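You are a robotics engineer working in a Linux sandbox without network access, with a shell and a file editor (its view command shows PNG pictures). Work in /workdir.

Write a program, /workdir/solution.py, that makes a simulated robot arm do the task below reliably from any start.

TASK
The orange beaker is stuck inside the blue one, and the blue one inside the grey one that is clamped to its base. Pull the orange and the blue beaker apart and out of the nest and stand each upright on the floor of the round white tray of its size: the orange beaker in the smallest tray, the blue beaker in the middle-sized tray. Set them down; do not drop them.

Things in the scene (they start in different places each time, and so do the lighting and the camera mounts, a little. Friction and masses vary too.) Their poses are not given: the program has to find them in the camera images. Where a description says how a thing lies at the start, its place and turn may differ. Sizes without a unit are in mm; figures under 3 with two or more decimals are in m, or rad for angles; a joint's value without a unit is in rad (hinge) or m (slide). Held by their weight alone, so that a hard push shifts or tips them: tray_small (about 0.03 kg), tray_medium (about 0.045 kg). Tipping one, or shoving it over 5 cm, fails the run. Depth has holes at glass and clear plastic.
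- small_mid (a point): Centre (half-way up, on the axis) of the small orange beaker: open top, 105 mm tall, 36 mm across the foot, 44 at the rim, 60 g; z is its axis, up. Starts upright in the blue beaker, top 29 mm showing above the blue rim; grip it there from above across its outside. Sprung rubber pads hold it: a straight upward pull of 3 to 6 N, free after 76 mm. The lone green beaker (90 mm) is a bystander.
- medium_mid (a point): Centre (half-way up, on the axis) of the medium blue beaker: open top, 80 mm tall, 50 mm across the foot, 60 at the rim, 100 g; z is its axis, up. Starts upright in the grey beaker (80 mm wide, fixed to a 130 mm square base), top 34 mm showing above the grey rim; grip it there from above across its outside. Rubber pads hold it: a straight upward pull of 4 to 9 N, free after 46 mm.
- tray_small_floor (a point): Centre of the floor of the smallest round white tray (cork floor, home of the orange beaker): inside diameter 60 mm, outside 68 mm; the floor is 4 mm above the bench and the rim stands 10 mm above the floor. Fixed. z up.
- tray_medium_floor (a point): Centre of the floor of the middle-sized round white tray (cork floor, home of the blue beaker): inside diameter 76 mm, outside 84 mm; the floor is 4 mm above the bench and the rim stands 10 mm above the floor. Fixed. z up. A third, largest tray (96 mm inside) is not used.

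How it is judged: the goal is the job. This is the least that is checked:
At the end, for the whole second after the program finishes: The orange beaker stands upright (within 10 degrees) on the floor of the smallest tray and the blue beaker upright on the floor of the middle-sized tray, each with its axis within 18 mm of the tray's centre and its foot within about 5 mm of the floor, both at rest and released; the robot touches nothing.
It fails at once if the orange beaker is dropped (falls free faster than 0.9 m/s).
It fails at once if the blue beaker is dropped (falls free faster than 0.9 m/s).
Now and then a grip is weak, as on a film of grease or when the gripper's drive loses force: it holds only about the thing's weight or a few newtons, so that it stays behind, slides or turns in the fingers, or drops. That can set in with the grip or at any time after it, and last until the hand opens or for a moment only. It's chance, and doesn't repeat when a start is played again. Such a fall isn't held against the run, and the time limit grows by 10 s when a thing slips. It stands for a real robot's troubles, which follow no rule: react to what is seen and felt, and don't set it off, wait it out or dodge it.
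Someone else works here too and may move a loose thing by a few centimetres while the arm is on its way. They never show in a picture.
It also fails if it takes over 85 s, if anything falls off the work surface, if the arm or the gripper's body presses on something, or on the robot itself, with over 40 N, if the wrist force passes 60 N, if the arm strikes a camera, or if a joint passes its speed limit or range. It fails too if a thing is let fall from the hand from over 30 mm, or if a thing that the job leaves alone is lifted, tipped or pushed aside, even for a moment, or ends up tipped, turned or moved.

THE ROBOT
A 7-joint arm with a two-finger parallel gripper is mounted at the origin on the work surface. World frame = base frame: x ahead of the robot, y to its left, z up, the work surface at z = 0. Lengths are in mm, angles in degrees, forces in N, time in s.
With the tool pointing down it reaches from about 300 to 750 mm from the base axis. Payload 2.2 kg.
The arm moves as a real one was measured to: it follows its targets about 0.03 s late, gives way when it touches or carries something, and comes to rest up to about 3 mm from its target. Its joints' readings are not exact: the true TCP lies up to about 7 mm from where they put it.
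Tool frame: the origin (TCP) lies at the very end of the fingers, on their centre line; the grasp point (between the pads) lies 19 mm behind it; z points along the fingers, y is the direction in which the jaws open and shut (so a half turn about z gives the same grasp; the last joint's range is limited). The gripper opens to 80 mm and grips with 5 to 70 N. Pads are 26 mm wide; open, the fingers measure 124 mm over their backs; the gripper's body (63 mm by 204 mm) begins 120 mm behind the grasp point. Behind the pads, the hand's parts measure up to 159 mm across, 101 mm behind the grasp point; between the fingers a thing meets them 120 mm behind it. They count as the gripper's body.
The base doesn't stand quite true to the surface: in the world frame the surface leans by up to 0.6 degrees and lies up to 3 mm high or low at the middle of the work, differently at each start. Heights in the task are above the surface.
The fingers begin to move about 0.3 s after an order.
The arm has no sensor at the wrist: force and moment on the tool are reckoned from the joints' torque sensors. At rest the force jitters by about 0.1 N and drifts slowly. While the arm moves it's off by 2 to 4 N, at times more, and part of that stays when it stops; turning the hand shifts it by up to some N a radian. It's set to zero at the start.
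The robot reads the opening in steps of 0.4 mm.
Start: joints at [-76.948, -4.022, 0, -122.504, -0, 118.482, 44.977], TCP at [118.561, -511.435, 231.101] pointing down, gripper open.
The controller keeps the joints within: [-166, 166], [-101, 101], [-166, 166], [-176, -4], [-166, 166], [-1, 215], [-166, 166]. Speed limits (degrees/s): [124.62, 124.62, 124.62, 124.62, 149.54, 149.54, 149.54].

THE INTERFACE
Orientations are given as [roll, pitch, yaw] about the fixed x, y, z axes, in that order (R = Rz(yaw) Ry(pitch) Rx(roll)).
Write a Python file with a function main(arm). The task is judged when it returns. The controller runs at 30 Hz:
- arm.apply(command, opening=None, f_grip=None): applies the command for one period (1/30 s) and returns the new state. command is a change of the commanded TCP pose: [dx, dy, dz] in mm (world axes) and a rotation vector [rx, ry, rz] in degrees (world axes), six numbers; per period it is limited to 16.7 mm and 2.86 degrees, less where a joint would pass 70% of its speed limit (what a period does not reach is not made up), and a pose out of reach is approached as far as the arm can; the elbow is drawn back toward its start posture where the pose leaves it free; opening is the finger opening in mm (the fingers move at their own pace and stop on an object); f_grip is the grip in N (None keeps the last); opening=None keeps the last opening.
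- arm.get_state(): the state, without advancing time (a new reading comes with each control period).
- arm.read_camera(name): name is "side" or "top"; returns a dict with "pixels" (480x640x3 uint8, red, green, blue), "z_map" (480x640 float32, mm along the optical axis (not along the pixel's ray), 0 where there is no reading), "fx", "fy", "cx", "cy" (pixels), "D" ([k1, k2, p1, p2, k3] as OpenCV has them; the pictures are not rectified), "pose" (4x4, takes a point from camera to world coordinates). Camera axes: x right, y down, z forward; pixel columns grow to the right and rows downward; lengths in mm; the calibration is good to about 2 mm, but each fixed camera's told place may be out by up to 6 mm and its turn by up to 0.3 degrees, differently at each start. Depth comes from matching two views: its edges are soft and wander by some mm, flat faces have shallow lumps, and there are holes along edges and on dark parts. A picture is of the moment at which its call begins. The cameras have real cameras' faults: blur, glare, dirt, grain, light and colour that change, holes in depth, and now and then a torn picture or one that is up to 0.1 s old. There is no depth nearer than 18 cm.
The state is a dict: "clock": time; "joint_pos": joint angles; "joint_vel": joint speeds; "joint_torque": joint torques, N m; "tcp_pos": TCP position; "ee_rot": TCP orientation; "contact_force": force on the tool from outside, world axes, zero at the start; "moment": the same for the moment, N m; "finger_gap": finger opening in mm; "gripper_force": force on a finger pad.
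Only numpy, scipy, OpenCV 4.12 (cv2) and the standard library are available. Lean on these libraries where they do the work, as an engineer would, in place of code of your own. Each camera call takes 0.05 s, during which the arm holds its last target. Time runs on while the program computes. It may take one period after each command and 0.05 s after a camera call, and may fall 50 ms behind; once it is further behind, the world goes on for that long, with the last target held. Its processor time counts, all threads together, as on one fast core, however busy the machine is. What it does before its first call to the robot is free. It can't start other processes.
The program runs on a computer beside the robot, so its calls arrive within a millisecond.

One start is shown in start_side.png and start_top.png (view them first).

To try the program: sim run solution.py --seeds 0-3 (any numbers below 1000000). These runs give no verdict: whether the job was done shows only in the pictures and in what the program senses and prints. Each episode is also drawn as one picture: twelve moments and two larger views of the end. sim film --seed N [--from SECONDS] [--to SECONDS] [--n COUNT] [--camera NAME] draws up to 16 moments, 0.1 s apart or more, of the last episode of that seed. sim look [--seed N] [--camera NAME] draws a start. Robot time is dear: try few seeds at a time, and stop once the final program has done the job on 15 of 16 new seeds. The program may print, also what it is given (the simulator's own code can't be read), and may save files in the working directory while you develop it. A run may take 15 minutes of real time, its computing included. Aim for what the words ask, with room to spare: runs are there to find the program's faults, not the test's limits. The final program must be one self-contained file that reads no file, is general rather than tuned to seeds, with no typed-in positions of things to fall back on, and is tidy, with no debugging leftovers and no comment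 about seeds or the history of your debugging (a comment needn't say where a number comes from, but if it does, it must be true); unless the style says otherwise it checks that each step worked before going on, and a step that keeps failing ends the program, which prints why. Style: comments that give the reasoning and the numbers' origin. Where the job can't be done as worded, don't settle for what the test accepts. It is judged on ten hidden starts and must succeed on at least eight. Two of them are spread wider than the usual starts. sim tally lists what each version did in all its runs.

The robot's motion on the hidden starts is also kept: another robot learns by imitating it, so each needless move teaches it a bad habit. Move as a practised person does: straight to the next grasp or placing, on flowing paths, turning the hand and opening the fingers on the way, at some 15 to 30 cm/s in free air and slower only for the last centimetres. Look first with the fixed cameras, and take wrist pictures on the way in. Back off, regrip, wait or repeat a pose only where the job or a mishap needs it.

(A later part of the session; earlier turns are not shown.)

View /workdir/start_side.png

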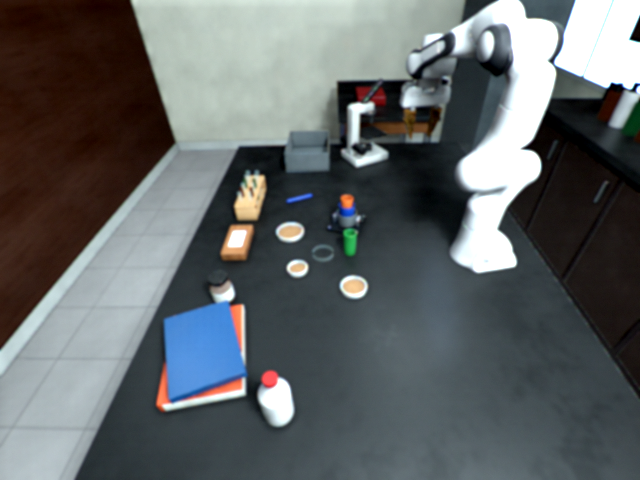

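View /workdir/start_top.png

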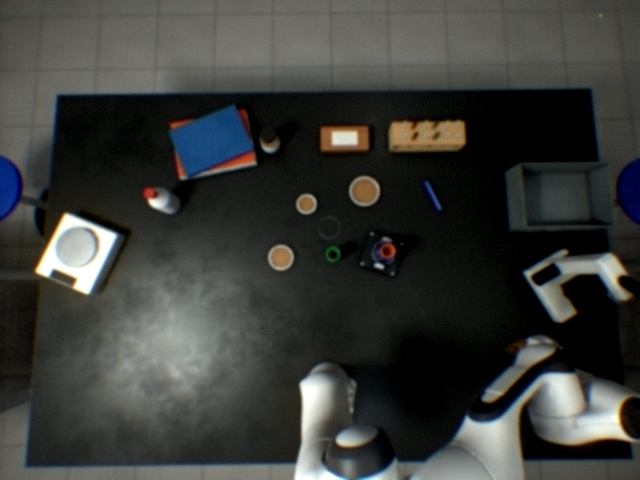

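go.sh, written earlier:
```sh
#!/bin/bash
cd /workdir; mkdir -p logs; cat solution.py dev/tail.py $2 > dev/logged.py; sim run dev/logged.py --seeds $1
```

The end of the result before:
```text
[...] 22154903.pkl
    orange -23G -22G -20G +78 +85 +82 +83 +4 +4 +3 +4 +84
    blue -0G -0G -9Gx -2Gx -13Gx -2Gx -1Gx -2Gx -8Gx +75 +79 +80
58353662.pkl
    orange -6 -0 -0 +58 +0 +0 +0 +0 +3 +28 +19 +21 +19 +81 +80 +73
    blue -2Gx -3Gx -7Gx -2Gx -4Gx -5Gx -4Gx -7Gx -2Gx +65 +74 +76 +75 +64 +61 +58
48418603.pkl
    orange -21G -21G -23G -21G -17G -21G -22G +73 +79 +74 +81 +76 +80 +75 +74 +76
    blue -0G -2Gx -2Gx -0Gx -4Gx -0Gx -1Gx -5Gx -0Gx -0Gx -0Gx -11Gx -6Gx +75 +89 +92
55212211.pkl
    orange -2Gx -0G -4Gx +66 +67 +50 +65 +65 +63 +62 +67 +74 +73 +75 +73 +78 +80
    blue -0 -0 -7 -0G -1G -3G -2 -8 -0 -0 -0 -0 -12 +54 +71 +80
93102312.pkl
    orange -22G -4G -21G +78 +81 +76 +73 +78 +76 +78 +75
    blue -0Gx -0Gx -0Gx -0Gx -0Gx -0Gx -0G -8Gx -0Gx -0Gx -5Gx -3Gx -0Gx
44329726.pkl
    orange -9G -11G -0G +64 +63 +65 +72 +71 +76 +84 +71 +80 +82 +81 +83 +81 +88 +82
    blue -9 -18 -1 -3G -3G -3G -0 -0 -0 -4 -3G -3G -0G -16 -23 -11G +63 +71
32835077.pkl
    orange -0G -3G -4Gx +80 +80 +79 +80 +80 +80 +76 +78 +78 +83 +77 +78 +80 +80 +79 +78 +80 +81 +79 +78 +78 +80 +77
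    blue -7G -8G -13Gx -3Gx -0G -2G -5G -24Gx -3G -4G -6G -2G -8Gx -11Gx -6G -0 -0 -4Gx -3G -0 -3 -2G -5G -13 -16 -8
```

```bash
cd /workdir && cat > /tmp/e.py <<'E'
import sys;sys.path.insert(0,'dev')
from ed import edit
edit(("    def shows_home(self, views, beaker):\n","    def shows_home(self, views, beaker, support=0.45):\n"),
("        return found.support > 0.45 and self.is_home(beaker, found)","        return found.support > support and self.is_home(beaker, found)"),
("""        if not scene.shows_home([self.side_view()], beaker):
""","""        # The fingers spoil part of the outline, so less of it will do if the depth agrees.
        views = [self.side_view()]
        if scene.shows_gone(views, beaker) or not scene.shows_home(views, beaker, support=0.3):
"""))
E
python /tmp/e.py; mv logs/* old/; dev/go.sh 17,18 dev/d1.py; python dev/t16.py | head -2 | cut -c1-70; python dev/rep.py logs/*.p0 2>/dev/null | head -1; for f in logs/*.pkl; do python dev/rep.py ${f%.pkl} | grep -v '#'; done
```

```text
seed 17: ran (28.23 s, 0.97 s of it while the program computed)
  peaks (forces smoothed over 0.04 s; joint_speed as a share of its limit): {'wrist_N': 7.73, 'joint_speed': 0.55}
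  printed:
    letting go at 4.2917
    5.0 s, orange beaker: the beaker slipped out of the fingers.
    Done: each beaker was seen standing in its tray.
    logs/r_1799227356290047355 end 26.9333
seed 18: ran (31.28 s, 1.08 s of it while the program computed)
  peaks (forces smoothed over 0.04 s; joint_speed as a share of its limit): {'wrist_N': 13.35, 'joint_speed': 0.78}; upsets: ['tray_small was moved 35 mm at 16.5 s']
  printed:
    letting go at 6.5
    7.2 s, orange beaker: the beaker slipped out of the fingers.
    19.6 s, orange beaker: the beaker is not seen standing in its tray.
    Done: each beaker was seen standing in its tray.
    logs/r_1799227361551493168 end 29.9833
seed 17 drawn, picture: /workdir/pics/film_43_17.png
seed 18 drawn, picture: /workdir/pics/film_43_18.png
2 run
90047355.pkl k1 fast 2.6/4.7 slow 1.4/2.9/4.0 rot 0.3/1.3 | k2 fast 9.
51493168.pkl k1 fast 3.8/45.5 slow 36.5/40.2/42.0 rot 1.5/2.4 | k2 fas
logs/r_1799227356290047355
0.36 pick in 
2.06 sight out [[  -3.    -7.     6.8] [ 334.9 -304.2   21.4]]
3.46 grip out (39.800000000000004, 34.99994746294941, array([-0.4,  0.3,  2.2]), array([-3. , -7. ,  6.8]))
3.46 carry in 
4.99 recover in 
8.01 search out (array([ 413.7, -209.4,   21.1]), array([-0.5,  0.9,  0. ]))
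8.26 search out (array([ 413.6, -209.8,   20.9]), array([-0.5,  0.9,  0. ]))
8.26 pick in 
10.97 sight out [[  -0.5   -7.5    3.8] [ 413.8 -206.1   21.4]]
12.38 grip out (36.616, 34.93751958219036, array([ 2. , -3.6,  3.9]), array([-0.5, -7.5,  3.8]))
12.38 carry in 
15.92 sight out [[  -0.2   -9.5    5.3] [ -27.     0.1   36.1] [  46.5   -3.1  -38.8] [ 697.8 -138.5    4.7]]
16.75 set_down out (array([-0.9, -0.1,  0.4]), np.float64(0.3805383777605087))
16.75 release in 
17.30 pick in 
19.93 sight out [[  -1.7   -7.2    7.5] [ 335.6 -304.4   17.2]]
21.20 grip out (55.322, 34.947176788888896, array([-1.1, -2.6,  4.3]), array([-1.7, -7.2,  7.5]))
21.20 carry in 
24.57 sight out [[  2.4  -7.7   6. ] [ -0.4  -0.3  55.9] [ -0.8   1.  -24.1] [621.2 179.3   6.2]]
25.40 set_down out (array([-0.7, -1.8, -0.1]), np.float64(-0.05725083905919348))
25.40 release in 
logs/r_1799227361551493168
0.42 pick in 
4.33 sight out [[  2.6   0.   -0. ] [433.  317.7  18.4]]
5.67 grip out (40.19800000000001, 34.99993940587501, array([-0.8, -3.5,  0.2]), array([ 2.6,  0. , -0. ]))
5.67 carry in 
7.20 recover in 
10.07 search out (array([431.7, 214.2,  18.1]), array([-1. , -0.1,  0. ]))
10.27 search out (array([430.2, 213.5,  17.8]), array([-1. , -0.1,  0. ]))
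10.32 pick in 
12.95 sight out [[  1.3   1.7  -0.1] [431.8 216.8  18. ]]
14.38 grip out (38.606, 34.971891199948004, array([ 2.7, -5.2,  1. ]), array([ 1.3,  1.7, -0.1]))
14.38 carry in 
17.32 sight out [[   1.3    1.7   -0.1] [  59.3    0.    23.3] [ -36.5    0.   -19.7] [ 607.4 -169.    -0.3]]
17.92 sight out [[   1.3    1.7   -0.1] [  59.3    0.    23.3] [ -36.5    0.   -19.7] [ 606.9 -167.9   -0.3]]
19.12 set_down out (array([ 0.3,  1.7, -2. ]), np.float64(-1.9967317004746974))
19.12 release in 
19.63 recover in 
20.77 pick in 
23.17 sight out [[  2.6   0.2   1.9] [434.6 318.3  14.3]]
24.43 grip out (55.720000000000006, 34.99988772957295, array([ 2.2, -4.3,  2.1]), array([2.6, 0.2, 1.9]))
24.43 carry in 
27.87 sight out [[  -1.     1.9   -0.1] [  -4.1   -1.3   51.3] [  -3.    -0.9  -28.7] [ 372.7 -331.    -3.4]]
28.50 set_down out (array([-1.3,  2.7,  2.2]), np.float64(2.2188988585377913))
28.50 release in
```

View /workdir/pics/film_43_18.png

```bash
cd /workdir && python dev/rep.py logs/r_1799227361551493168 | awk '$1>17 && $1<21'; sim tally | tail -8
```

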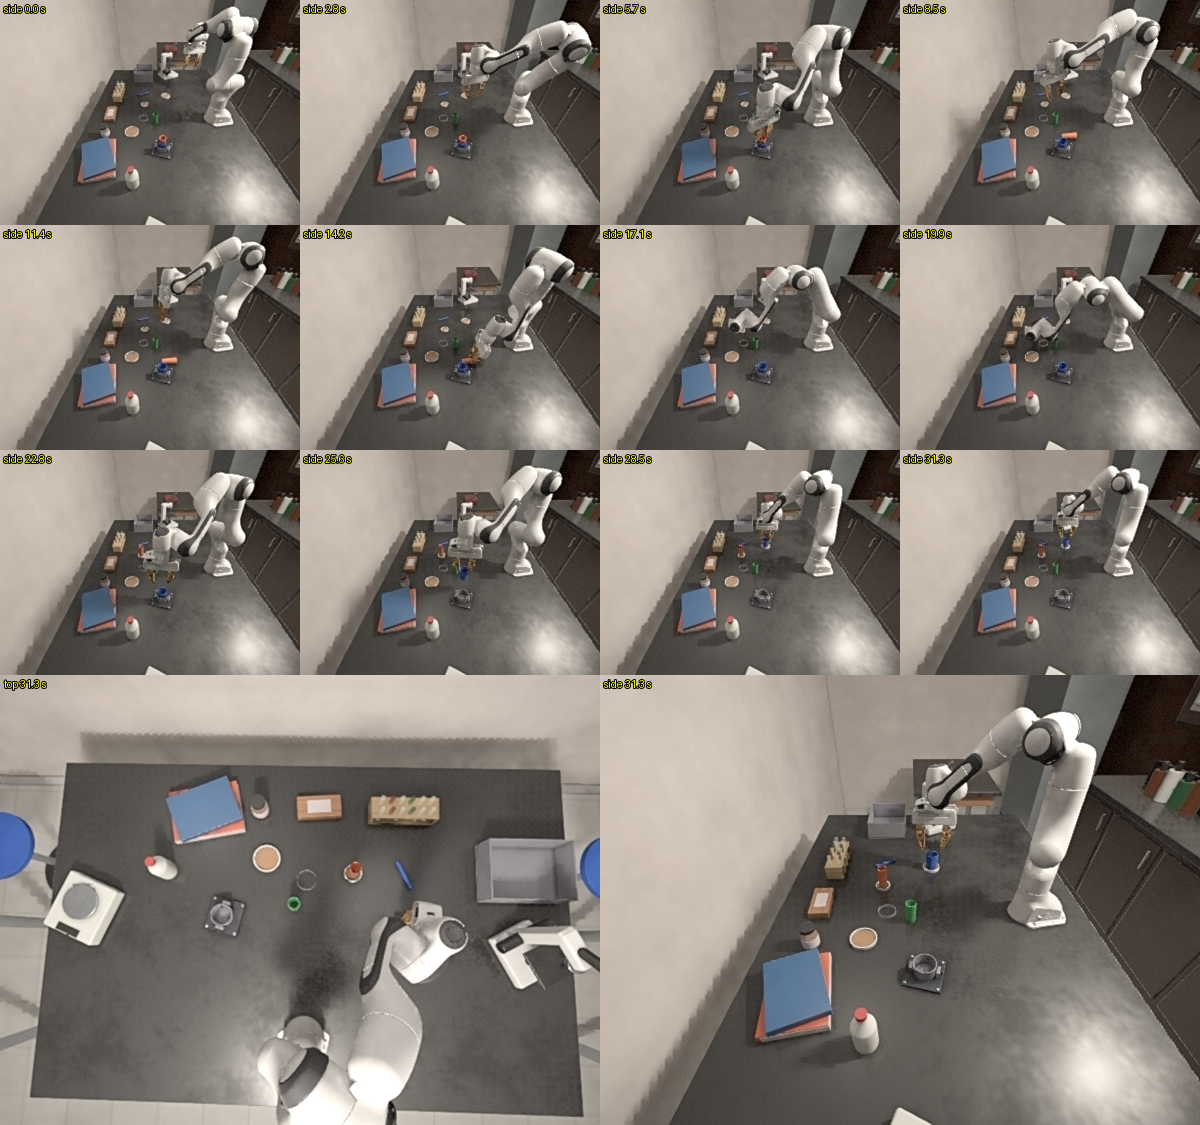

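```text
17.20      #18 fingers x1 [ 571.4 -186.9  106.7] moved [-2.7 -0.5 -0.1] tilt [ -5.9 -51.2] sup 0.17
17.20      #18 orange x1 [ 582.7 -176.8   37.6] moved [ 6.6  4.7 -5.7] tilt [-2.5 -0.5] sup 0.14
17.20      #18 orange x1 [ 582.7 -176.3   36.8] moved [ 0.1  0.5 -0.7] tilt [-0.9 -1.7] sup 0.23
17.20      #18 tray x1 [ 607.9 -170.1   -0.6] moved [29.5 17.6 -0. ] tilt [-0. -0.] sup 0.50
17.32      #19 fingers x1 [ 577.3 -189.3  101.5] moved [0. 0. 0.] tilt [ -5.5 -51.5] sup 0.00
17.32      #19 orange x1 [ 560.6 -180.    29.2] moved [-18.    5.   -8.7] tilt [-2.1  1.4] sup 0.24
17.32      #19 orange x1 [ 559.4 -179.8   28.9] moved [-1.2  0.2 -0.3] tilt [-1.8 -1.2] sup 0.20
17.32      #19 tray x1 [ 606.9 -167.9   -0.3] moved [-1.   2.2 -0. ] tilt [-0. -0.] sup 0.48
17.32 sight out [[   1.3    1.7   -0.1] [  59.3    0.    23.3] [ -36.5    0.   -19.7] [ 607.4 -169.    -0.3]]
17.80      #20 fingers x1 [ 608.6 -169.3   88.8] moved [5.6 1.9 0.6] tilt [ -4.9 -51.5] sup 0.20
17.80      #20 orange x1 [ 606.6 -159.7   15.7] moved [ 2.1  7.2 -8.9] tilt [-0.1  1.5] sup 0.10
17.80      #20 orange x1 [ 607.2 -159.    14.8] moved [ 0.6  0.7 -0.9] tilt [ 1.2 -1.1] sup 0.11
17.80      #20 tray x1 [ 586.5 -164.7   -0.3] moved [-20.4   3.2  -0. ] tilt [ 0. -0.] sup 0.26
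17.92      #21 fingers x1 [ 608.1 -166.2   86.8] moved [ 0.   0.4 -0.5] tilt [ -5.1 -51.6] sup 0.04
17.92      #21 orange x1 [ 603.8 -150.4    7.4] moved [ -5.7  12.1 -16.4] tilt [0.6 2.2] sup 0.24
17.92      #21 orange x1 [ 603.5 -149.6    6.1] moved [-0.3  0.8 -1.3] tilt [ 2.1 -0.9] sup 0.23
17.92      #21 tray x1 [ 587.1 -163.8   -0.3] moved [-19.8   4.1  -0. ] tilt [0. 0.] sup 0.07
17.92 sight out [[   1.3    1.7   -0.1] [  59.3    0.    23.3] [ -36.5    0.   -19.7] [ 606.9 -167.9   -0.3]]
19.12 set_down out (array([ 0.3,  1.7, -2. ]), np.float64(-1.9967317004746974))
19.12 release in 
19.63      #22 tray x1 [ 606.9 -167.9   -0.3] moved [0. 0. 0.] tilt [0. 0.] sup 0.00
19.63      #22 orange x1 [ 606.9 -167.9    3.7] moved [0. 0. 0.] tilt [0. 0.] sup 0.00
19.63 recover in 
20.77      #24 tray x1 [ 607.8 -172.9   -0.3] moved [ 0.9 -5.   0. ] tilt [-0.  0.] sup 0.51
20.77      #24 orange x2 [ 616.9 -163.3    3.7] moved [ 9.1  9.6 -0. ] tilt [-0.  0.] sup 0.53
20.77 pick in 
version 10, dev/logged.py: 3 runs, on seeds 6,12-13; peak wrist force 28 N, highest fall 70 mm, largest shift of a thing to be left alone 63 mm
version 11, dev/logged.py: 1 runs, on seeds 10; peak wrist force 8 N, highest fall 87 mm, largest shift of a thing to be left alone 0 mm
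version 12, dev/logged.py: 4 runs, on seeds 5-6,9,12; peak wrist force 8 N, highest fall 0 mm, largest shift of a thing to be left alone 0 mm
version 13, dev/logged.py: 3 runs, on seeds 6,12-13; peak wrist force 10 N, highest fall 80 mm, largest shift of a thing to be left alone 272 mm
version 14, dev/logged.py: 2 runs, on seeds 14-15; peak wrist force 8 N, highest fall 64 mm, largest shift of a thing to be left alone 0 mm
version 15, dev/logged.py: 2 runs, on seeds 16-17; peak wrist force 36 N, highest fall 106 mm, largest shift of a thing to be left alone 10 mm
version 16, dev/logged.py: 2 runs, on seeds 17-18; peak wrist force 13 N, highest fall 100 mm, largest shift of a thing to be left alone 0 mm
The program as it stands hasn't run.
```

```bash
cd /workdir && cat > /tmp/e.py <<'E'
import sys;sys.path.insert(0,'dev')
from ed import edit
s=open('solution.py').read()
a=s.index("    def squint(self, pose):");b=s.index("    def intrusion(self, probes")
edit((s[a:b],'''    def poor_view(self, pose):
        """The cost, in degrees of turning, of a hand that blocks the side camera's view.

        The jaws should lie across the line of sight, and the fingers not lean away along it.
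        """
        sight = unit((pose.pos - self.scene.eye)[:2])
        _, jaws, fingers = np.degrees(np.arcsin(np.clip(sight @ pose.rot[:2], -1, 1)))
        return 3 * max(0, abs(jaws) - 12) + 5 * max(0, fingers - 12)

'''),
("3 * max(0, self.squint(p) - 12) + degrees_between","self.poor_view(p) + degrees_between"))
E
python /tmp/e.py; awk 'length>100{print FILENAME": "FNR": "length}' solution.py | wc -l; awk 'length>104{print FNR": "$0}' solution.py; python -m pyflakes solution.py; sed -n 1,60p solution.py
```

```bash
cd /workdir && sed -n 335,610p solution.py
```

```bash
cd /workdir && sed -n 610,1240p solution.py | cut -c1-130 | head -420
```

```text
36
32: TRAY_SUPPORT = 0.42  # in recorded pictures, trays in plain view fitted above this and wrong places below
200:     lens = np.vstack([arcs[0][length(arcs[0] + skew) <= inside], arcs[1][length(arcs[1] - skew) <= inside]])
287:     trust = np.array([np.minimum(1, strength / 25) * (strength > max(6, np.percentile(strength, 80) / 4)),
327:                 rows.append(weight[:, None] * np.c_[outward, np.eye(len(fat))[[2 * i + kind] * len(arms)]])
760:                             turn(0.3 * beyond(turn_between(before.rot, rot), np.radians(1.5))) @ goal.rot)
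800:         while self.command.pos[2] > until_z and (self.legs or self.command.pos[2] > self.lead.pos[2] + 0.1):
886:             line[i:j + 1, 2] = np.maximum(line[i:j + 1, 2], np.linspace(needed[i], needed[j], j - i + 1))
917:             pos = foot + axis * (beaker.height - beaker.shows + GRIP_MARGIN + self.shallower) - self.offset
1100:             self.offset, foot, rim, _ = self.sight(goal, gate, lambda v: self.measure_placing(v, beaker))
1223:             todo = [b for b in (ORANGE, BLUE) if self.scene.shows_gone(views, b) and not self.recover(b)]
"""Pull the orange and the blue beaker out of their nest and stand each in its tray.

The cameras' told poses and the arm's readings can together be out by more than the 10 mm that
the open fingers have to spare around the blue beaker. So things are measured against each other:
on the way down to a grasp or a placing, shape models of the fingers, the beaker and the tray are
fitted in the same side picture, where those errors cancel. (The arm hides them from the top
camera then.) Scene positions are in the side camera's idea of the world, the "seen" frame; hand
targets are in the frame of the arm's readings. Units are mm, s, N and, where named, degrees.
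"""
from collections import deque, namedtuple
from itertools import product

import cv2
import numpy as np
from scipy.spatial import ConvexHull
from scipy.spatial.transform import Rotation

UP = np.array([0.0, 0.0, 1.0])
UPRIGHT = np.eye(3)

# A tint is a weighting of red, green and blue in which a thing outshines its surroundings.
ORANGE_TINT, BLUE_TINT = (1, -0.35, -0.65), (-1, 0, 1)
AMBER_TINT, WHITE_TINT = (1, 0, -1), (0.4, 0.4, 0.2)    # fingers and cork; trays

# Sizes from the task. `shows` is the part above the next beaker's rim, `tray` the outer diameter.
Beaker = namedtuple("Beaker", "name height foot rim shows tray tint")
ORANGE = Beaker("orange", 105, 36, 44, 29, 68, ORANGE_TINT)
BLUE = Beaker("blue", 80, 50, 60, 34, 84, BLUE_TINT)
SEAT_HEIGHT = 19    # the nest holds the orange foot this high; fitted in good light, true to 1.5
BLUE_SEAT = (ORANGE.height - ORANGE.shows - BLUE.height) * UP   # from orange foot to blue foot
TRAY_SIZES, TRAY_FLOOR, TRAY_HEIGHT = (68, 84, 104), 4, 14
TRAY_SUPPORT = 0.42  # in recorded pictures, trays in plain view fitted above this and wrong places below
TALLEST = 170       # the nest stands 125 high; within reach, whatever is higher than this is the arm

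WIDE_OPEN = 80
GRIP_FORCE = 35     # about four times the hardest pull (9 N), half of what the gripper can do
GRIP_MARGIN = 10    # fingertips stay this far above the next beaker's rim: twice the height error
CARRY_MARGIN = 30   # a beaker can slide at most its grip depth (24) before it leaves the fingers
HOVER = 50          # a descent turns vertical this far above the grasp or the tray's floor ...
GATE = 13           # ... and passes this height above the rim below only once it has been aimed

PERIOD = 1 / 30
TRAVEL_SPEED, LIFT_SPEED, CLOSE_SPEED, TOUCH_SPEED = 270, 150, 70, 25
TURN_SPEED = 65     # degrees/s; the controller allows 86

CRASH_FORCE = 25    # well under the 40 and 60 N limits, well over pull (9 N) plus error (4 N)
TOUCH_FORCE = 4.5   # the vertical force wanders by up to 2 N during a slow descent
HARMLESS_TILT = 8   # degrees; a beaker let go at this lean settles (the orange one tips at about 19)
ATTEMPTS = 4
GRIPS = 8           # weak grips can come several in a row, and each adds 10 s to the time allowed

Pose = namedtuple("Pose", "pos rot")
Fit = namedtuple("Fit", "pos rot support")
# What a path must lift over things: points in the tool frame, by how much, and the beaker carried.
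Bulk = namedtuple("Bulk", "probes margin load")


class Mishap(Exception):
    """A step did not work; looking again and retrying may help."""
```

```text
            arms, axis = points @ turned.T, np.tile(view.rot[:, 2], (len(read), 1))
            error = read - (arms + pos - view.origin) @ view.rot[:, 2]
            near = abs(error) < 30
            if near.sum() > 10:
                # Depth noise is about 3 mm, but neighbours share it, so each counts as 8 mm.
                weight = near / 8 / (1 + ((error - np.median(error[near])) / 6) ** 2)
                rows.append(weight[:, None] * np.pad(with_turn(arms, axis), [(0, 0), (0, len(fat))]))
                errors.append(weight * error)
        step = np.linalg.lstsq(np.vstack(rows), np.concatenate(errors), rcond=None)[0]
        pos, spin, fat = pos + step[:3], spin + step[3:6], fat + step[6:]
    # A stump of outline proves nothing, however well it matches, least of all without depth.
    return Fit(pos, turn(spin) @ rot, matched / max(visible, 20, 0.7 * whole * flat))


# ---------------------------------------------------------------- the scene

class Bench:
    """The work surface as one camera sees it: a plane fitted to the depth within reach."""

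    def __init__(self, view):
        p = view.cloud()[::3, ::3].reshape(-1, 3)
        p = p[(abs(p[:, 0] - 500) < 250) & (abs(p[:, 1]) < 450) & (abs(p[:, 2]) < 30)]
        if len(p) < 100:
            raise Mishap("no depth on the bench")
        terms, keep = np.c_[p[:, :2], np.ones(len(p))], slice(None)
        for band in (12, 8, 6, 6):
            self.plane = np.linalg.lstsq(terms[keep], p[keep, 2], rcond=None)[0]
            keep = abs(terms @ self.plane - p[:, 2]) < band

    def level(self, p):
        return p[..., 0] * self.plane[0] + p[..., 1] * self.plane[1] + self.plane[2]

    def under(self, p):
        return np.array([p[0], p[1], self.level(p)])

    def height(self, p):
        return p[..., 2] - self.level(p)


def fit_tray(view, size, pos, reach=0):
    return fit([view], tray_model(size, pos - view.origin), pos, slack=60, reach=reach, flat=True)


def find_trays(view, bench):
    """Likeness and place of each tray: a white ring round cork on dark, matched in a plan view."""
    cell = 3
    xy = np.mgrid[150:900:cell, -600:600:cell].transpose(1, 2, 0).astype(float)
    rims = np.dstack([xy, bench.level(xy) + TRAY_HEIGHT])
    plan = sample(view.pixels, view.project(rims.reshape(-1, 3))[:, :2].reshape(xy.shape))
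    for size in TRAY_SIZES:
        n = (size // 2 + 12) // cell
        radius = cell * np.hypot(*np.mgrid[-n:n + 1, -n:n + 1])[..., None]
        pattern = np.select([radius < size / 2 - 5, radius < size / 2 + 1],
                            [(200, 150, 100), (255, 255, 255)], 50).astype(np.uint8)
        match = cv2.matchTemplate(plan, cv2.GaussianBlur(pattern, (0, 0), 1), cv2.TM_CCOEFF_NORMED)
        _, likeness, _, (col, row) = cv2.minMaxLoc(match)
        yield likeness, xy[row + n, col + n]


def in_hand_space(points, hand):
    """Which points lie in the box round the open fingers, with 10 mm to spare sideways."""
    local = (points - hand.pos) @ hand.rot
    return (abs(local[..., 0]) < 23) & (abs(local[..., 1]) < 90) & (local[..., 2] < 3)


class Scene:
    """What is known of the trays, the beakers and the things in the way."""

    CELL, CORNER, CELLS = 10, np.array([-200, -800]), (120, 160)

    def __init__(self, top_shot, side_shot, hand):
        top, side = View("top", top_shot), View("side", side_shot)
        self.bench, self.eye = Bench(side), side.origin
        cameras, pairs = [(side, self.bench), (top, Bench(top))], {}
        for size, *matches in zip(TRAY_SIZES, *(find_trays(*camera) for camera in cameras)):
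            likeness, place = max(matches, key=lambda match: match[0])
            if likeness > 0.7:      # trays mostly reach 0.9, the next best thing about 0.7
                pairs[size] = [fit_tray(view, size, bench.under(place), 25) for view, bench in cameras]
        if ORANGE.tray not in pairs or BLUE.tray not in pairs:
            raise Mishap("the small and the middle-sized tray were not both found")

        # The trays show sharply in both cameras, so they tie the top one to the seen frame.
        shifts = [s.pos - t.pos for s, t in pairs.values() if min(s.support, t.support) > TRAY_SUPPORT]
        if not shifts:
            raise Mishap("no tray shows in both cameras")
        self.top_shift = np.median(shifts, axis=0)
        self.trays = {size: s.pos if s.support > t.support else self.bench.under(t.pos + self.top_shift)
                      for size, (s, t) in pairs.items()}

        views = [side, View("top", top_shot, self.top_shift)]
        self.nest = self.find_nest(views)
        self.seats = {ORANGE: self.nest, BLUE: self.nest + BLUE_SEAT}
        self.beakers = {beaker: Pose(seat, UPRIGHT) for beaker, seat in self.seats.items()}
        self.obstacles = np.zeros(self.CELLS, np.float32)
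        grey = np.vstack([ring(r, self.outer_rim(BLUE)) for r in (10, 25, 40)]) + self.nest * [1, 1, 0]
        self.obstacles[self.cells(grey)] = self.bench.height(grey)
        self.note_obstacles(views, hand)
        self.note_tall_things(views, hand)

    def raised(self, view, ceiling):
        """The pixels' world points, and which belong to things between bench and `ceiling`."""
        points, box = view.cloud(), np.ones((3, 3), np.uint8)
        height, valid = self.bench.height(points), view.depth > 0
        # Soft edges leave pixels floating between a near and a far surface.
        nearest = cv2.erode(np.where(valid, view.depth, np.float32(1e4)), box)
        floating = (cv2.dilate(view.depth, box) - view.depth > 25) & (view.depth - nearest > 25)
        arm = cv2.dilate(((height > ceiling) & valid).astype(np.uint8), box, iterations=3)
        # 22 mm is clear of the trays (14) with the depth's noise on top.
        return points, (height > 22) & valid & ~floating & (arm == 0)

    @staticmethod
    def patches(points, mask):
        """The points of each connected patch of a mask that lies about within the arm's reach."""
        count, labels, stats, _ = cv2.connectedComponentsWithStats(mask.astype(np.uint8))
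        found = [points[labels == i] for i in range(1, count) if stats[i, cv2.CC_STAT_AREA] >= 30]
        return [p for p in found if 230 < length(np.median(p[:, :2], axis=0)) < 800]

    def find_nest(self, views):
        """The foot of the orange beaker: the tall orange thing that best fits the nested pair."""
        for order in (views, views[::-1]):
            points, mask = self.raised(order[0], TALLEST)
            mask &= self.bench.height(points) > ORANGE.height - 20
            mask &= order[0].tinted(ORANGE.tint) > 8 + 0.2 * order[0].pixels[..., 0]
            best, best_score = None, 0.9
            for patch in self.patches(points, mask):
                seat = self.bench.under(np.median(patch, axis=0)) + SEAT_HEIGHT * UP
                orange = fit(order, beaker_model(ORANGE, nested=True), seat,
                             slack=(20, 20, 0), reach=20)
                blue = fit(order, beaker_model(BLUE, nested=True),
                           orange.pos + BLUE_SEAT, slack=1)
                score = orange.support + blue.support
                if score > best_score:
                    best, best_score = orange.pos, score
            if best is not None:
                return best
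        raise Mishap("the nested beakers were not found")

    def outer_rim(self, beaker):
        return self.seats[beaker][2] + beaker.height - beaker.shows

    def is_nested(self, beaker, foot):
        return length(foot[:2] - self.nest[:2]) < 25 and foot[2] < self.outer_rim(beaker)

    @staticmethod
    def fit_standing(views, beaker, foot):
        return fit(views, beaker_model(beaker), foot, slack=(15, 15, 0), reach=12)

    def search_nest(self, views, beaker, hand):
        """The beaker's pose if the pads still hold it, at whatever height it was left."""
        points, mask = self.raised(views[0], TALLEST + 45)
        p = points[mask]
        p = p[(length(p[:, :2] - self.nest[:2]) < beaker.rim / 2 + 3) & ~in_hand_space(p, hand)]
        p = p[p[:, 2] > self.outer_rim(beaker) + 10]
        if len(p) < 25:
            return None
        foot = np.r_[self.nest[:2], np.percentile(p[:, 2], 95) + 4 - beaker.height]
        found = fit(views, beaker_model(beaker, nested=True), foot, slack=(3, 3, 15))
        if found.support > 0.5 and self.is_nested(beaker, found.pos):
            return Pose(found.pos, UPRIGHT)
        return None

    def fit_patch(self, views, beaker, patch):
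        """The beaker pose that best explains a patch of points, tried from many directions."""
        model, solid = beaker_model(beaker), beaker_solid(beaker)

        def score(found):
            local = (patch - found.pos) @ found.rot
            outside = (local @ solid.faces[:, :3].T + solid.faces[:, 3]).max(axis=1)
            lowest = self.bench.height(solid.corners @ found.rot.T + found.pos).min()
            return found.support * np.mean(outside < 8) * (lowest > -10)

        # The patch is the near wall; the axis lies most of a radius behind it.
        middle = np.median(patch, axis=0)
        middle = middle + 0.3 * beaker.rim * unit(middle - views[0].origin)
        longest = np.linalg.eigh(np.cov(patch.T))[1][:, -1]
        best = max((fit(views, model, middle - axis * beaker.height / 2,
                        stand_up(axis).T, slack=30, tilt=30, reach=15)
                    for axis in (UP, longest, -longest, *ring(1, 0, 8))), key=score)
        # Its two ends look much alike, so the winner is weighed against its reverse. And a beaker
        # seldom rests just off upright, on its rim or just off the bench: those lose a close call.
        axis = best.rot[:, 2]
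        under = self.bench.under(best.pos + beaker.height / 2 * axis)
        if abs(axis[2]) > 0.9:
            resting = [self.fit_standing(views, beaker, under + TRAY_FLOOR * UP)]
        else:
            taper = (beaker.rim - beaker.foot) / 2 / beaker.height
            resting = [fit(views, model,
                           under - way * beaker.height / 2 + beaker.foot / 2 * UP,
                           stand_up(unit(way + taper * UP)).T, slack=(20, 20, 2), tilt=(0, 0, 20))
                       for way in np.outer((1, -1), unit(axis * [1, 1, 0]))]
        reverse = fit(views, model, best.pos + beaker.height * axis, stand_up(-axis).T,
                      slack=30, tilt=30)
        best, resting = max(best, reverse, key=score), max(resting, key=score)
        best = resting if score(resting) > 0.85 * score(best) else best
        return best, score(best)

    def search(self, views, beaker, hand):
        """Where a lost beaker is, be it standing, lying or leaning; None if it is not seen.

        It is the thing that rises above the known skyline, whatever the light.
        """
        known = cv2.dilate(self.skyline(beaker), np.ones((3, 3), np.uint8))
        for order in (views[::-1], views):
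            points, mask = self.raised(order[0], TALLEST)
            p = points[mask]
            mask[mask] = (self.bench.height(p) > known[self.cells(p)] + 12) & ~in_hand_space(p, hand)
            largest = sorted(self.patches(points, mask), key=len)[-3:]
            found, score = max((self.fit_patch(order, beaker, patch) for patch in largest),
                               key=lambda pair: pair[1], default=(None, 0))
            if score > 0.45:
                return Pose(found.pos, found.rot)
        return None

    def track_tray(self, views, size):
        """Follow a tray that someone may have moved, in the first view that shows it."""
        old = self.trays[size]
        for view in views:
            found = fit_tray(view, size, old, reach=55)
            if found.support > TRAY_SUPPORT and length(found.pos - old) < 70:
                self.trays[size] = self.bench.under(found.pos)
                break
        return self.trays[size]

    def floor(self, beaker):
        return self.trays[beaker.tray] + TRAY_FLOOR * UP

    def is_home(self, beaker, pose):
        """Upright in its tray. The wall keeps it within 13 mm; 3 more are for the measuring."""
        return length(pose.pos - self.floor(beaker)) < 16 and tilt_of(pose.rot[:, 2]) < 8

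    def shows_home(self, views, beaker, support=0.45):
        # From the top, the orange beaker would pass for the tray's cork.
        self.track_tray(views[:1], beaker.tray)
        found = self.fit_standing(views, beaker, self.floor(beaker))
        return found.support > support and self.is_home(beaker, found)

    def shows_gone(self, views, beaker):
        """Whether a camera sees through the place of the beaker's upper half; hidden is not gone."""
        foot, rot = self.beakers[beaker]
        upper = Solid(beaker_solid(beaker).corners, beaker.height / 2, beaker.height - 2)
        for view in views:
            points, read = upper.surface(view, foot, rot)
            farther = read - (points @ rot.T + foot - view.origin) @ view.rot[:, 2]
            if len(farther) > 20 and np.median(farther) > 40:
                return True
        return False

    def cells(self, points):
        index = ((points[..., :2] - self.CORNER) // self.CELL).astype(int)
        return tuple(np.moveaxis(np.clip(index, 0, np.subtract(self.CELLS, 1)), -1, 0))

    def note_obstacles(self, views, hand):
        """Map the heights of whatever the depth shows besides the robot and the two beakers."""
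        for view in views:
            points, mask = self.raised(view, TALLEST)
            p = points[mask]
            p = p[length(p[:, :2] - hand.pos[:2]) > 110]
            for beaker, (foot, _) in self.beakers.items():
                p = p[length(p[:, :2] - foot[:2]) > beaker.rim / 2 + 20]
            np.maximum.at(self.obstacles, self.cells(p), self.bench.height(p))

    def note_tall_things(self, views, hand):
        """Add tall apparatus, which a leaning wrist could meet. It can be told from the arm only at
        the start, when all of the arm lies within 170 mm of the line from base to hand."""
        for view in views:
            points, mask = self.raised(view, np.inf)
            p = points[mask & (self.bench.height(points) > TALLEST - 30)]
            along = np.clip(p[:, :2] @ hand.pos[:2] / length(hand.pos[:2]) ** 2, 0, 1)
            p = p[(length(p[:, :2] - along[:, None] * hand.pos[:2]) > 170) & (p[:, 2] < 600)]
            np.maximum.at(self.obstacles, self.cells(p), self.bench.height(p))

    def skyline(self, ignore):
        """A map of the heights of all things but the beaker `ignore`."""
        skyline = self.obstacles.copy()
        for beaker, (foot, rot) in self.beakers.items():
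            if beaker != ignore:
```

```text
            if beaker != ignore:
                p = beaker_solid(beaker).corners @ rot.T + foot
                outline = cv2.convexHull(np.int32(self.cells(p)[::-1]).T.copy())
                inside = cv2.fillConvexPoly(np.zeros(self.CELLS, np.uint8), outline, 1)
                skyline = np.maximum(skyline, inside * np.float32(self.bench.height(p).max()))
        return skyline

    def intrusion(self, points, spare, ignore):
        """How deep each set of points dips into the skyline widened by `spare` cells."""
        widened = cv2.dilate(self.skyline(ignore), np.ones((2 * spare + 1,) * 2, np.uint8))
        return (widened[self.cells(points)] - self.bench.height(points)).max(axis=-1)


# ---------------------------------------------------------------- the arm

# Modified DH parameters (a, d, twist) of the Franka Panda. With the TCP 312.3 mm along the last
# axis and turned by -45 degrees they give the task's start pose from its start joints.
LINKS = ((0, 333, 0), (0, 0, -90), (0, 316, 90), (82.5, 0, 90), (-82.5, 384, -90), (0, 0, 90),
         (88, 0, 90))
TOOL = Pose(312.3 * UP, turn(np.radians(-45) * UP))
# The stated ranges, but joint 4 stops short of the stretched elbow (-27) and joint 6 of folding the
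# hand onto the forearm. Plans keep the first allowance from them if they can, else the second.
JOINT_LOW = np.array([-166, -101, -166, -176, -166, 30, -166])
JOINT_HIGH = np.array([166, 101, 166, -30, 166, 215, 166])
JOINT_ALLOWANCES = (12, 3)
# Half the stated limits: beyond 70% the controller drops part of a command.
JOINT_SPEED = 0.5 * np.radians([124.62] * 4 + [149.54] * 3)


def kinematics(joints):
    """TCP pose, wrist centre and Jacobian (in metres and radians, so that its rows weigh alike)."""
    pos, rot, origins, axes = np.zeros(3), UPRIGHT, [], []
    for (a, d, twist), angle in zip(LINKS, joints):
        c, s = np.cos(angle), np.sin(angle)
        ct, st = np.cos(np.radians(twist)), np.sin(np.radians(twist))
        pos = pos + rot @ [a, -d * st, d * ct]
        rot = rot @ [[c, -s, 0], [s * ct, c * ct, -st], [s * st, c * st, ct]]
        origins.append(pos)
        axes.append(rot[:, 2])
    tcp = Pose(pos + rot @ TOOL.pos, rot @ TOOL.rot)
    return tcp, origins[4], np.vstack([np.cross(axes, tcp.pos - origins).T / 1000, np.transpose(axes)])


def hand_probes(gap):
    """Tool-frame points on the fingers' backs, the gripper's body and the wrist, for clearances."""
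    fingers = [(x, side * (gap / 2 + y), z) for x in (-13, 0, 13) for side in (-1, 1)
               for y, z in ((0, 0), *zip(np.linspace(5, 40, 9), np.linspace(0, -80, 9)))]
    body = [(x, y, -139) for x in (-32, 32) for y in range(-102, 103, 34)]
    return np.vstack([fingers, body, ring(55, -220, 8), ring(90, -310, 8)])


class Hand:
    """Streams smooth motion to the controller and watches the force and the grip meanwhile.

    A lead pose runs along straight legs at constant speed; the command is its weighted mean over
    the last half second. That rounds every corner, bounds the acceleration and lets the legs be
    replaced at any moment.
    """

    WINDOW = np.hanning(17)[1:-1]

    def __init__(self, arm):
        self.arm, self.state = arm, arm.get_state()
        self.opening, self.held_gap = WIDE_OPEN, None
        self.reaching = False       # open fingers on their way to a grasp should touch nothing
        self.forces = deque(maxlen=10)
        self.legs = deque()
        self.command = self.pose
        self.freeze()

    @property
    def pose(self):
        rot = Rotation.from_euler("xyz", self.state["ee_rot"], degrees=True).as_matrix()
        return Pose(np.array(self.state["tcp_pos"]), rot)

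    @property
    def gap(self):
        return self.state["finger_gap"]

    @property
    def force(self):
        return np.array(self.state["contact_force"])

    @property
    def joints(self):
        return np.radians(self.state["joint_pos"])

    @property
    def lead(self):
        return self.trail[-1]

    def freeze(self):
        """Stop dead at the present command."""
        self.legs.clear()
        self.trail = deque([self.command] * len(self.WINDOW), maxlen=len(self.WINDOW))

    @staticmethod
    def rehearse(poses, joints, allowance):
        """The joints along a row of poses, or None if the arm cannot follow it."""
        track = []
        for pos, rot in poses:
            for i in range(12):
                tcp, _, jacobian = kinematics(joints)
                error = np.r_[(pos - tcp.pos) / 1000, turn_between(tcp.rot, rot)]
                if length(error) < 1e-3:
                    break
                inverse = jacobian.T @ np.linalg.inv(jacobian @ jacobian.T + 1e-4 * np.eye(6))
                # Like the controller, draw the free elbow (joint 3) slowly back to its start at 0.
                pull = -0.1 * joints * (np.arange(7) == 2) * (i == 0)
                joints = joints + pull + inverse @ (error - jacobian @ pull)
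            else:
                return None
            if np.min([np.degrees(joints) - JOINT_LOW, JOINT_HIGH - np.degrees(joints)]) < allowance:
                return None
            track.append(joints)
        return np.array(track)

    def follow(self, poses, speeds, track=None):
        """Replace the legs ahead. A rehearsed track slows those that would rush a joint."""
        poses = [self.lead, *poses]
        shifts = np.diff([p.pos for p in poses], axis=0)
        turns = np.array([turn_between(a.rot, b.rot) for a, b in zip(poses, poses[1:])])
        spans = np.maximum(length(shifts) / speeds, np.degrees(length(turns)) / TURN_SPEED)
        if track is not None:
            spans[1:] = np.maximum(spans[1:], (abs(np.diff(track, axis=0)) / JOINT_SPEED).max(axis=1))
        times = np.r_[0, np.cumsum(spans + 1e-6)]
        self.legs.clear()
        for along in np.interp(np.arange(PERIOD, times[-1] + PERIOD, PERIOD), times, range(len(poses))):
            i = min(int(along), len(shifts) - 1)
            self.legs.append(Pose(poses[i].pos + (along - i) * shifts[i],
                                  turn((along - i) * turns[i]) @ poses[i].rot))

    def rise_to(self, z):
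        """Drop the legs ahead and head straight up, if still lower than z."""
        pos, rot = self.lead
        self.follow([Pose(np.r_[pos[:2], max(z, pos[2])], rot)], LIFT_SPEED)

    def send(self, goal):
        """Command a pose, and keep track of the target that the controller really holds.

        It drops part of a command when a joint would go too fast. The arm was measured to stay within
        3 mm (6 at full speed) and 1.2 degrees of the command before, and to give 1 mm for 2 N. What it
        lags beyond that has been dropped, and is made up bit by bit.
        """
        before = self.command
        change = np.r_[goal.pos - before.pos, np.degrees(turn_between(before.rot, goal.rot))]
        self.state = self.arm.apply(change, opening=self.opening, f_grip=GRIP_FORCE)
        pos, rot = self.pose
        usual = 2 + 0.4 * length(change[:3]) + length(self.force) / 2
        self.command = Pose(goal.pos + 0.3 * beyond(pos - before.pos, usual),
                            turn(0.3 * beyond(turn_between(before.rot, rot), np.radians(1.5))) @ goal.rot)

    def step(self, periods=1):
        """One command, covering this many periods of the path."""
        for _ in range(periods):
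            self.trail.append(self.legs.popleft() if self.legs else self.lead)
        positions, rots = zip(*self.trail)
        goal = Pose(np.average(positions, axis=0, weights=self.WINDOW),
                    Rotation.from_matrix(rots).mean(self.WINDOW).as_matrix())
        self.send(goal)
        self.forces.append(self.force[2])
        if length(self.force) > CRASH_FORCE:
            # Give way: a target that follows the hand lets the force die down.
            for _ in range(6):
                self.send(self.pose)
            self.freeze()
            raise Mishap("the hand met an unexpected force")
        # The pads read exactly 0 in free air, so they feel a touch long before the joints do.
        if self.reaching and self.state["gripper_force"] > 0.3:
            self.freeze()
            raise Blocked
        # A slide down the taper changes the gap by under 2 mm; more means nothing is left to hold.
        if self.held_gap and self.gap < self.held_gap - 6:
            self.held_gap = None
            raise Mishap("the beaker slipped out of the fingers")

    def wait(self, seconds):
        for _ in range(round(seconds / PERIOD)):
            self.step()

    def run(self, until_left=0):
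        while len(self.legs) > until_left:
            self.step()

    def settle(self):
        self.run()
        self.wait(len(self.WINDOW) * PERIOD)

    def descend(self, until_z):
        """Go on until the command is down to a height; True if it met something first."""
        while self.command.pos[2] > until_z and (self.legs or self.command.pos[2] > self.lead.pos[2] + 0.1):
            self.step()
            if self.forces[-1] > np.median(self.forces) + TOUCH_FORCE:
                # The arm gives about 1 mm for 2 N: ease off to where it actually is.
                self.freeze()
                self.follow([Pose(np.r_[self.command.pos[:2], self.pose.pos[2]], self.command.rot)],
                            CLOSE_SPEED)
                return True
        return False


# ---------------------------------------------------------------- the job

class Job:
    def __init__(self, arm):
        self.arm, self.hand = arm, Hand(arm)
        self.start, self.scene = self.hand.pose, self.survey()
        # Seen minus read hand position. Until the fingers have been sighted, the best guess is
        # that the truth lies half-way between the two cameras.
        self.offset = self.scene.top_shift / 2
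        self.held = None            # the carried beaker's pose in the tool frame
        self.blocked = []           # grasps and placings at which the hand met something
        self.shallower = 0          # added to the grip margin after gripping too deep
        self.exit_z = -np.inf       # the hand must rise to here before it may move sideways

    def survey(self):
        for _ in range(ATTEMPTS):
            try:
                return Scene(self.arm.read_camera("top"), self.arm.read_camera("side"), self.hand.pose)
            except Mishap as mishap:
                why = mishap
        raise Failure(why)

    def side_view(self):
        return View("side", self.arm.read_camera("side"))

    def both_views(self):
        return [self.side_view(), View("top", self.arm.read_camera("top"), self.scene.top_shift)]

    def seen_hand(self):
        pos, rot = self.hand.pose
        return Pose(pos + self.offset, rot)

    # ---- planning

    def poor_view(self, pose):
        """The cost, in degrees of turning, of a hand that blocks the side camera's view.

        The jaws should lie across the line of sight, and the fingers not lean away along it.
        """
        sight = unit((pose.pos - self.scene.eye)[:2])
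        _, jaws, fingers = np.degrees(np.arcsin(np.clip(sight @ pose.rot[:2], -1, 1)))
        return 3 * max(0, abs(jaws) - 12) + 5 * max(0, fingers - 12)

    def intrusion(self, probes, poses, spare, ignore):
        points = np.array([probes @ rot.T + pos + self.offset for pos, rot in poses])
        return self.scene.intrusion(points, spare, ignore)

    def rank(self, beaker, poses, start_rot, dislike=0):
        """Hand poses, best first: clear of neighbours, then in view, then with little turning.

        Those that have already failed, or dip into things by more than stray depth could fake
        (25 mm), are left out.
        """
        hits, grazes = (np.maximum(0, self.intrusion(hand_probes(WIDE_OPEN), poses, spare, beaker))
                        for spare in (0, 1))
        costs = 200 * hits + 50 * grazes + dislike
        costs += [self.poor_view(p) + degrees_between(start_rot, p.rot) for p in poses]
        return [poses[i] for i in np.argsort(costs) if hits[i] < 25 and not self.has_failed(poses[i])]

    def has_failed(self, pose):
        return any(length(pose.pos - bad.pos) < 10 and degrees_between(pose.rot, bad.rot) < 8
                   for bad in self.blocked)

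    def route(self, start, goal, bulk):
        """Poses from start to goal on the shortest arc that clears the skyline."""
        share = np.linspace(0, 1, 21)
        line = start.pos + share[:, None] * (goal.pos - start.pos)
        # Bow outward where the straight line would pass inside the arm's reach (300 mm).
        lack = max(0, min(330, *length(line[[0, -1], :2])) - length(line[:, :2]).min())
        line[:, :2] += 4 * lack * (share * (1 - share))[:, None] * unit(line[10, :2])
        rots = turn(share[:, None] * turn_between(start.rot, goal.rot)) @ start.rot
        dips = self.intrusion(bulk.probes, zip(line, rots), 2, bulk.load)
        needed = line[:, 2] + np.maximum(0, dips + bulk.margin)
        # The arc is the upper hull of the heights needed: the highest of all their chords.
        for i, j in zip(*np.triu_indices(len(share), 1)):
            line[i:j + 1, 2] = np.maximum(line[i:j + 1, 2], np.linspace(needed[i], needed[j], j - i + 1))
        return [Pose(pos, rot) for pos, rot in zip(line, rots)]

    def plan(self, start, joints, goal, hover, bulk, allowance):
        """Legs and joint track to `hover` above a goal, or None if the goal is out of reach."""
        above = Pose(goal.pos + hover * UP, goal.rot)
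        poses = [*self.route(start, above, bulk), above]
        track = self.hand.rehearse([*poses, goal], joints, allowance)
        if track is None:
            return None
        # A leaning hand brings the wrist down among things; its housing is given a 75 mm radius.
        if tilt_of(-goal.rot[:, 2]) > 20:
            wrists = np.array([kinematics(angles)[1] for angles in track[-5:]])
            if self.scene.intrusion(wrists - 75 * UP, 7, bulk.load) > 0:
                return None
        return poses, track

    def departure(self):
        pos, rot = self.hand.lead
        return Pose(np.r_[pos[:2], max(pos[2], self.exit_z)], rot)

    def set_off(self, poses, track):
        speeds = np.r_[LIFT_SPEED, np.full(len(poses) - 2, TRAVEL_SPEED), LIFT_SPEED]
        self.hand.follow(poses, speeds, track[:-1])

    def grasps(self, beaker):
        """Hand poses, best first, that grip the beaker where it now is."""
        foot, rot = self.scene.beakers[beaker]
        axis, now = rot[:, 2], self.hand.lead.rot
        tilt = tilt_of(axis)
        if tilt < 20:
            pos = foot + axis * (beaker.height - beaker.shows + GRIP_MARGIN + self.shallower) - self.offset
            down = stand_up(-now[:, 2]) @ now
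            poses = [Pose(pos, turn(np.radians(yaw) * UP) @ down) for yaw in range(-180, 180, 10)]
            return self.rank(beaker, poses, now)
        if tilt > 130:
            raise Failure(f"the {beaker.name} beaker has landed upside down")
        # A fallen beaker is best gripped a little above its middle, with the hand leaning toward the
        # rim by half the tilt; leaning as far the other way then stands it up. The pads' low
        # corners go 8 mm past the axis, which leaves 10 mm or more above the bench.
        across, poses, dislike = unit(np.cross(UP, axis)), [], []
        for part, place, side in product((0.5, 0.35, 0.65, 0.25), (0.6, 0.8, 0.4), (1, -1)):
            lean, jaw = np.radians(part * tilt), side * across
            along = turn(lean * across) @ -UP
            pos = foot + place * beaker.height * axis + (13 * np.sin(lean) - 8) * UP - self.offset
            poses.append(Pose(pos, np.column_stack([np.cross(jaw, along), jaw, along])))
            dislike.append(300 * abs(part - 0.5) + 100 * abs(place - 0.6))
        return self.rank(beaker, poses, now, np.array(dislike))

    def placing(self, beaker, held, rot):
        """The hand pose, turned as `rot`, that puts the held beaker's foot on its tray's centre."""
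        return Pose(self.scene.floor(beaker) - self.offset - rot @ held.pos, rot)

    def plan_carry(self, beaker, held, start, joints, hover=HOVER, margin=CARRY_MARGIN,
                   allowances=JOINT_ALLOWANCES):
        """The best placing that can be reached from `start`, with its plan; None if there is none."""
        axis = start.rot @ held.rot[:, 2]
        level = stand_up(axis) @ start.rot if tilt_of(axis) > HARMLESS_TILT else start.rot
        goals = [self.placing(beaker, held, turn(np.radians(yaw) * UP) @ level)
                 for yaw in range(-180, 180, 10)]
        load = np.vstack([ring(beaker.rim / 2, z, 8) for z in (0, beaker.height / 2, beaker.height)])
        bulk = Bulk(np.vstack([hand_probes(beaker.rim), load @ held.rot.T + held.pos]), margin, beaker)
        for allowance, goal in product(allowances, self.rank(beaker, goals, start.rot)):
            found = self.plan(start, joints, goal, hover, bulk, allowance)
            if found:
                return goal, found
        return None

    def plan_grasp(self, beaker):
        """The best grasp that can be reached and from which the tray can be reached too."""
        foot, rot = self.scene.beakers[beaker]
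        for allowance, goal in product(JOINT_ALLOWANCES, self.grasps(beaker)):
            found = self.plan(self.departure(), self.hand.joints, goal, HOVER + 8,
                              Bulk(hand_probes(WIDE_OPEN), GATE, None), allowance)
            if not found:
                continue
            (poses, track), held = found, in_frame(Pose(foot - self.offset, rot), goal)
            if tilt_of(rot[:, 2]) < 20 or self.plan_carry(beaker, held, poses[-1], track[-2],
                                                          allowances=[allowance]):
                return goal, found
        raise Failure(f"the {beaker.name} beaker is out of reach or too close to other things")

    # ---- aiming

    def sight(self, goal, gate, measure):
        """Sink toward `gate` above the goal, measuring side pictures until two in a row agree.

        Agreement weeds out torn and late pictures; failing that, the median of seven serves.
        The pictures start once the corner into the descent is rounded.
        """
        hand = self.hand
        hand.run()
        hand.follow([Pose(goal.pos + gate * UP, goal.rot)], 0.8 * CLOSE_SPEED)
        hand.wait(8 * PERIOD)
        results = []
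        for _ in range(7):
            # The arm holds still during a picture; a double step each side keeps it flowing.
            hand.step(2)
            results.append(np.array(measure(self.side_view())))
            if len(results) > 1 and length(results[-1] - results[-2]).max() < 5:
                return np.mean(results[-2:], axis=0)
            hand.step(2)
        return np.median(results, axis=0)

    def aim(self, goal, gate, *stages):
        """Get over the goal by the gate's height, then go straight down in (height, speed) stages."""
        z = max(goal.pos[2] + gate - 4, self.hand.lead.pos[2] - 6)
        poses = [Pose(np.r_[goal.pos[:2], z], goal.rot)]
        poses += [Pose(goal.pos + height * UP, goal.rot) for height, _ in stages]
        self.hand.follow(poses, np.array([CLOSE_SPEED, *(speed for _, speed in stages)]))

    def measure_offset(self, view):
        pos, rot = self.hand.pose
        front = np.copysign(1, (view.origin - pos) @ rot[:, 0])
        found = fit([view], hand_model(self.hand.gap, front), pos + self.offset, rot,
                    reach=20)
        return found.pos - pos if found.support > 0.45 else self.offset

    def measure_grasp(self, view, beaker):
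        """The hand's offset and the beaker's foot; what is hidden keeps its last value."""
        foot, rot = self.scene.beakers[beaker]
        if self.scene.is_nested(beaker, foot):
            found = fit([view], beaker_model(beaker, nested=True), foot, slack=(2, 2, 1))
        else:
            # A loose beaker is most likely where it was, but may have rolled or been moved.
            found = max((fit([view], beaker_model(beaker), foot, rot, slack=20, reach=reach)
                         for reach in (0, 35)), key=lambda f: f.support)
        return self.measure_offset(view), found.pos if found.support > 0.55 else foot

    def measure_placing(self, view, beaker):
        """The hand's offset, and the beaker's foot and rim in the tool frame, for it may have slid
        or turned. The tray is followed too, and returned so that it must also hold still."""
        offset, held, (pos, rot) = self.measure_offset(view), self.held, self.hand.pose
        model, turned = beaker_model(beaker), rot @ held.rot
        found = fit([view], model, pos + offset + rot @ held.pos, turned, tilt=15, reach=20)
        # Soft depth fakes up to 8 degrees of lean toward the camera, which looks along y.
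        if abs(turn_between(turned, found.rot)[0]) < np.radians(8):
            found = fit([view], model, found.pos, turned, tilt=(1, 15, 0))
        if found.support > 0.45:
            held = in_frame(found, Pose(pos + offset, rot))
        return (offset, held.pos, held.pos + beaker.height * held.rot[:, 2],
                self.scene.track_tray([view], beaker.tray))

    # ---- the steps
```

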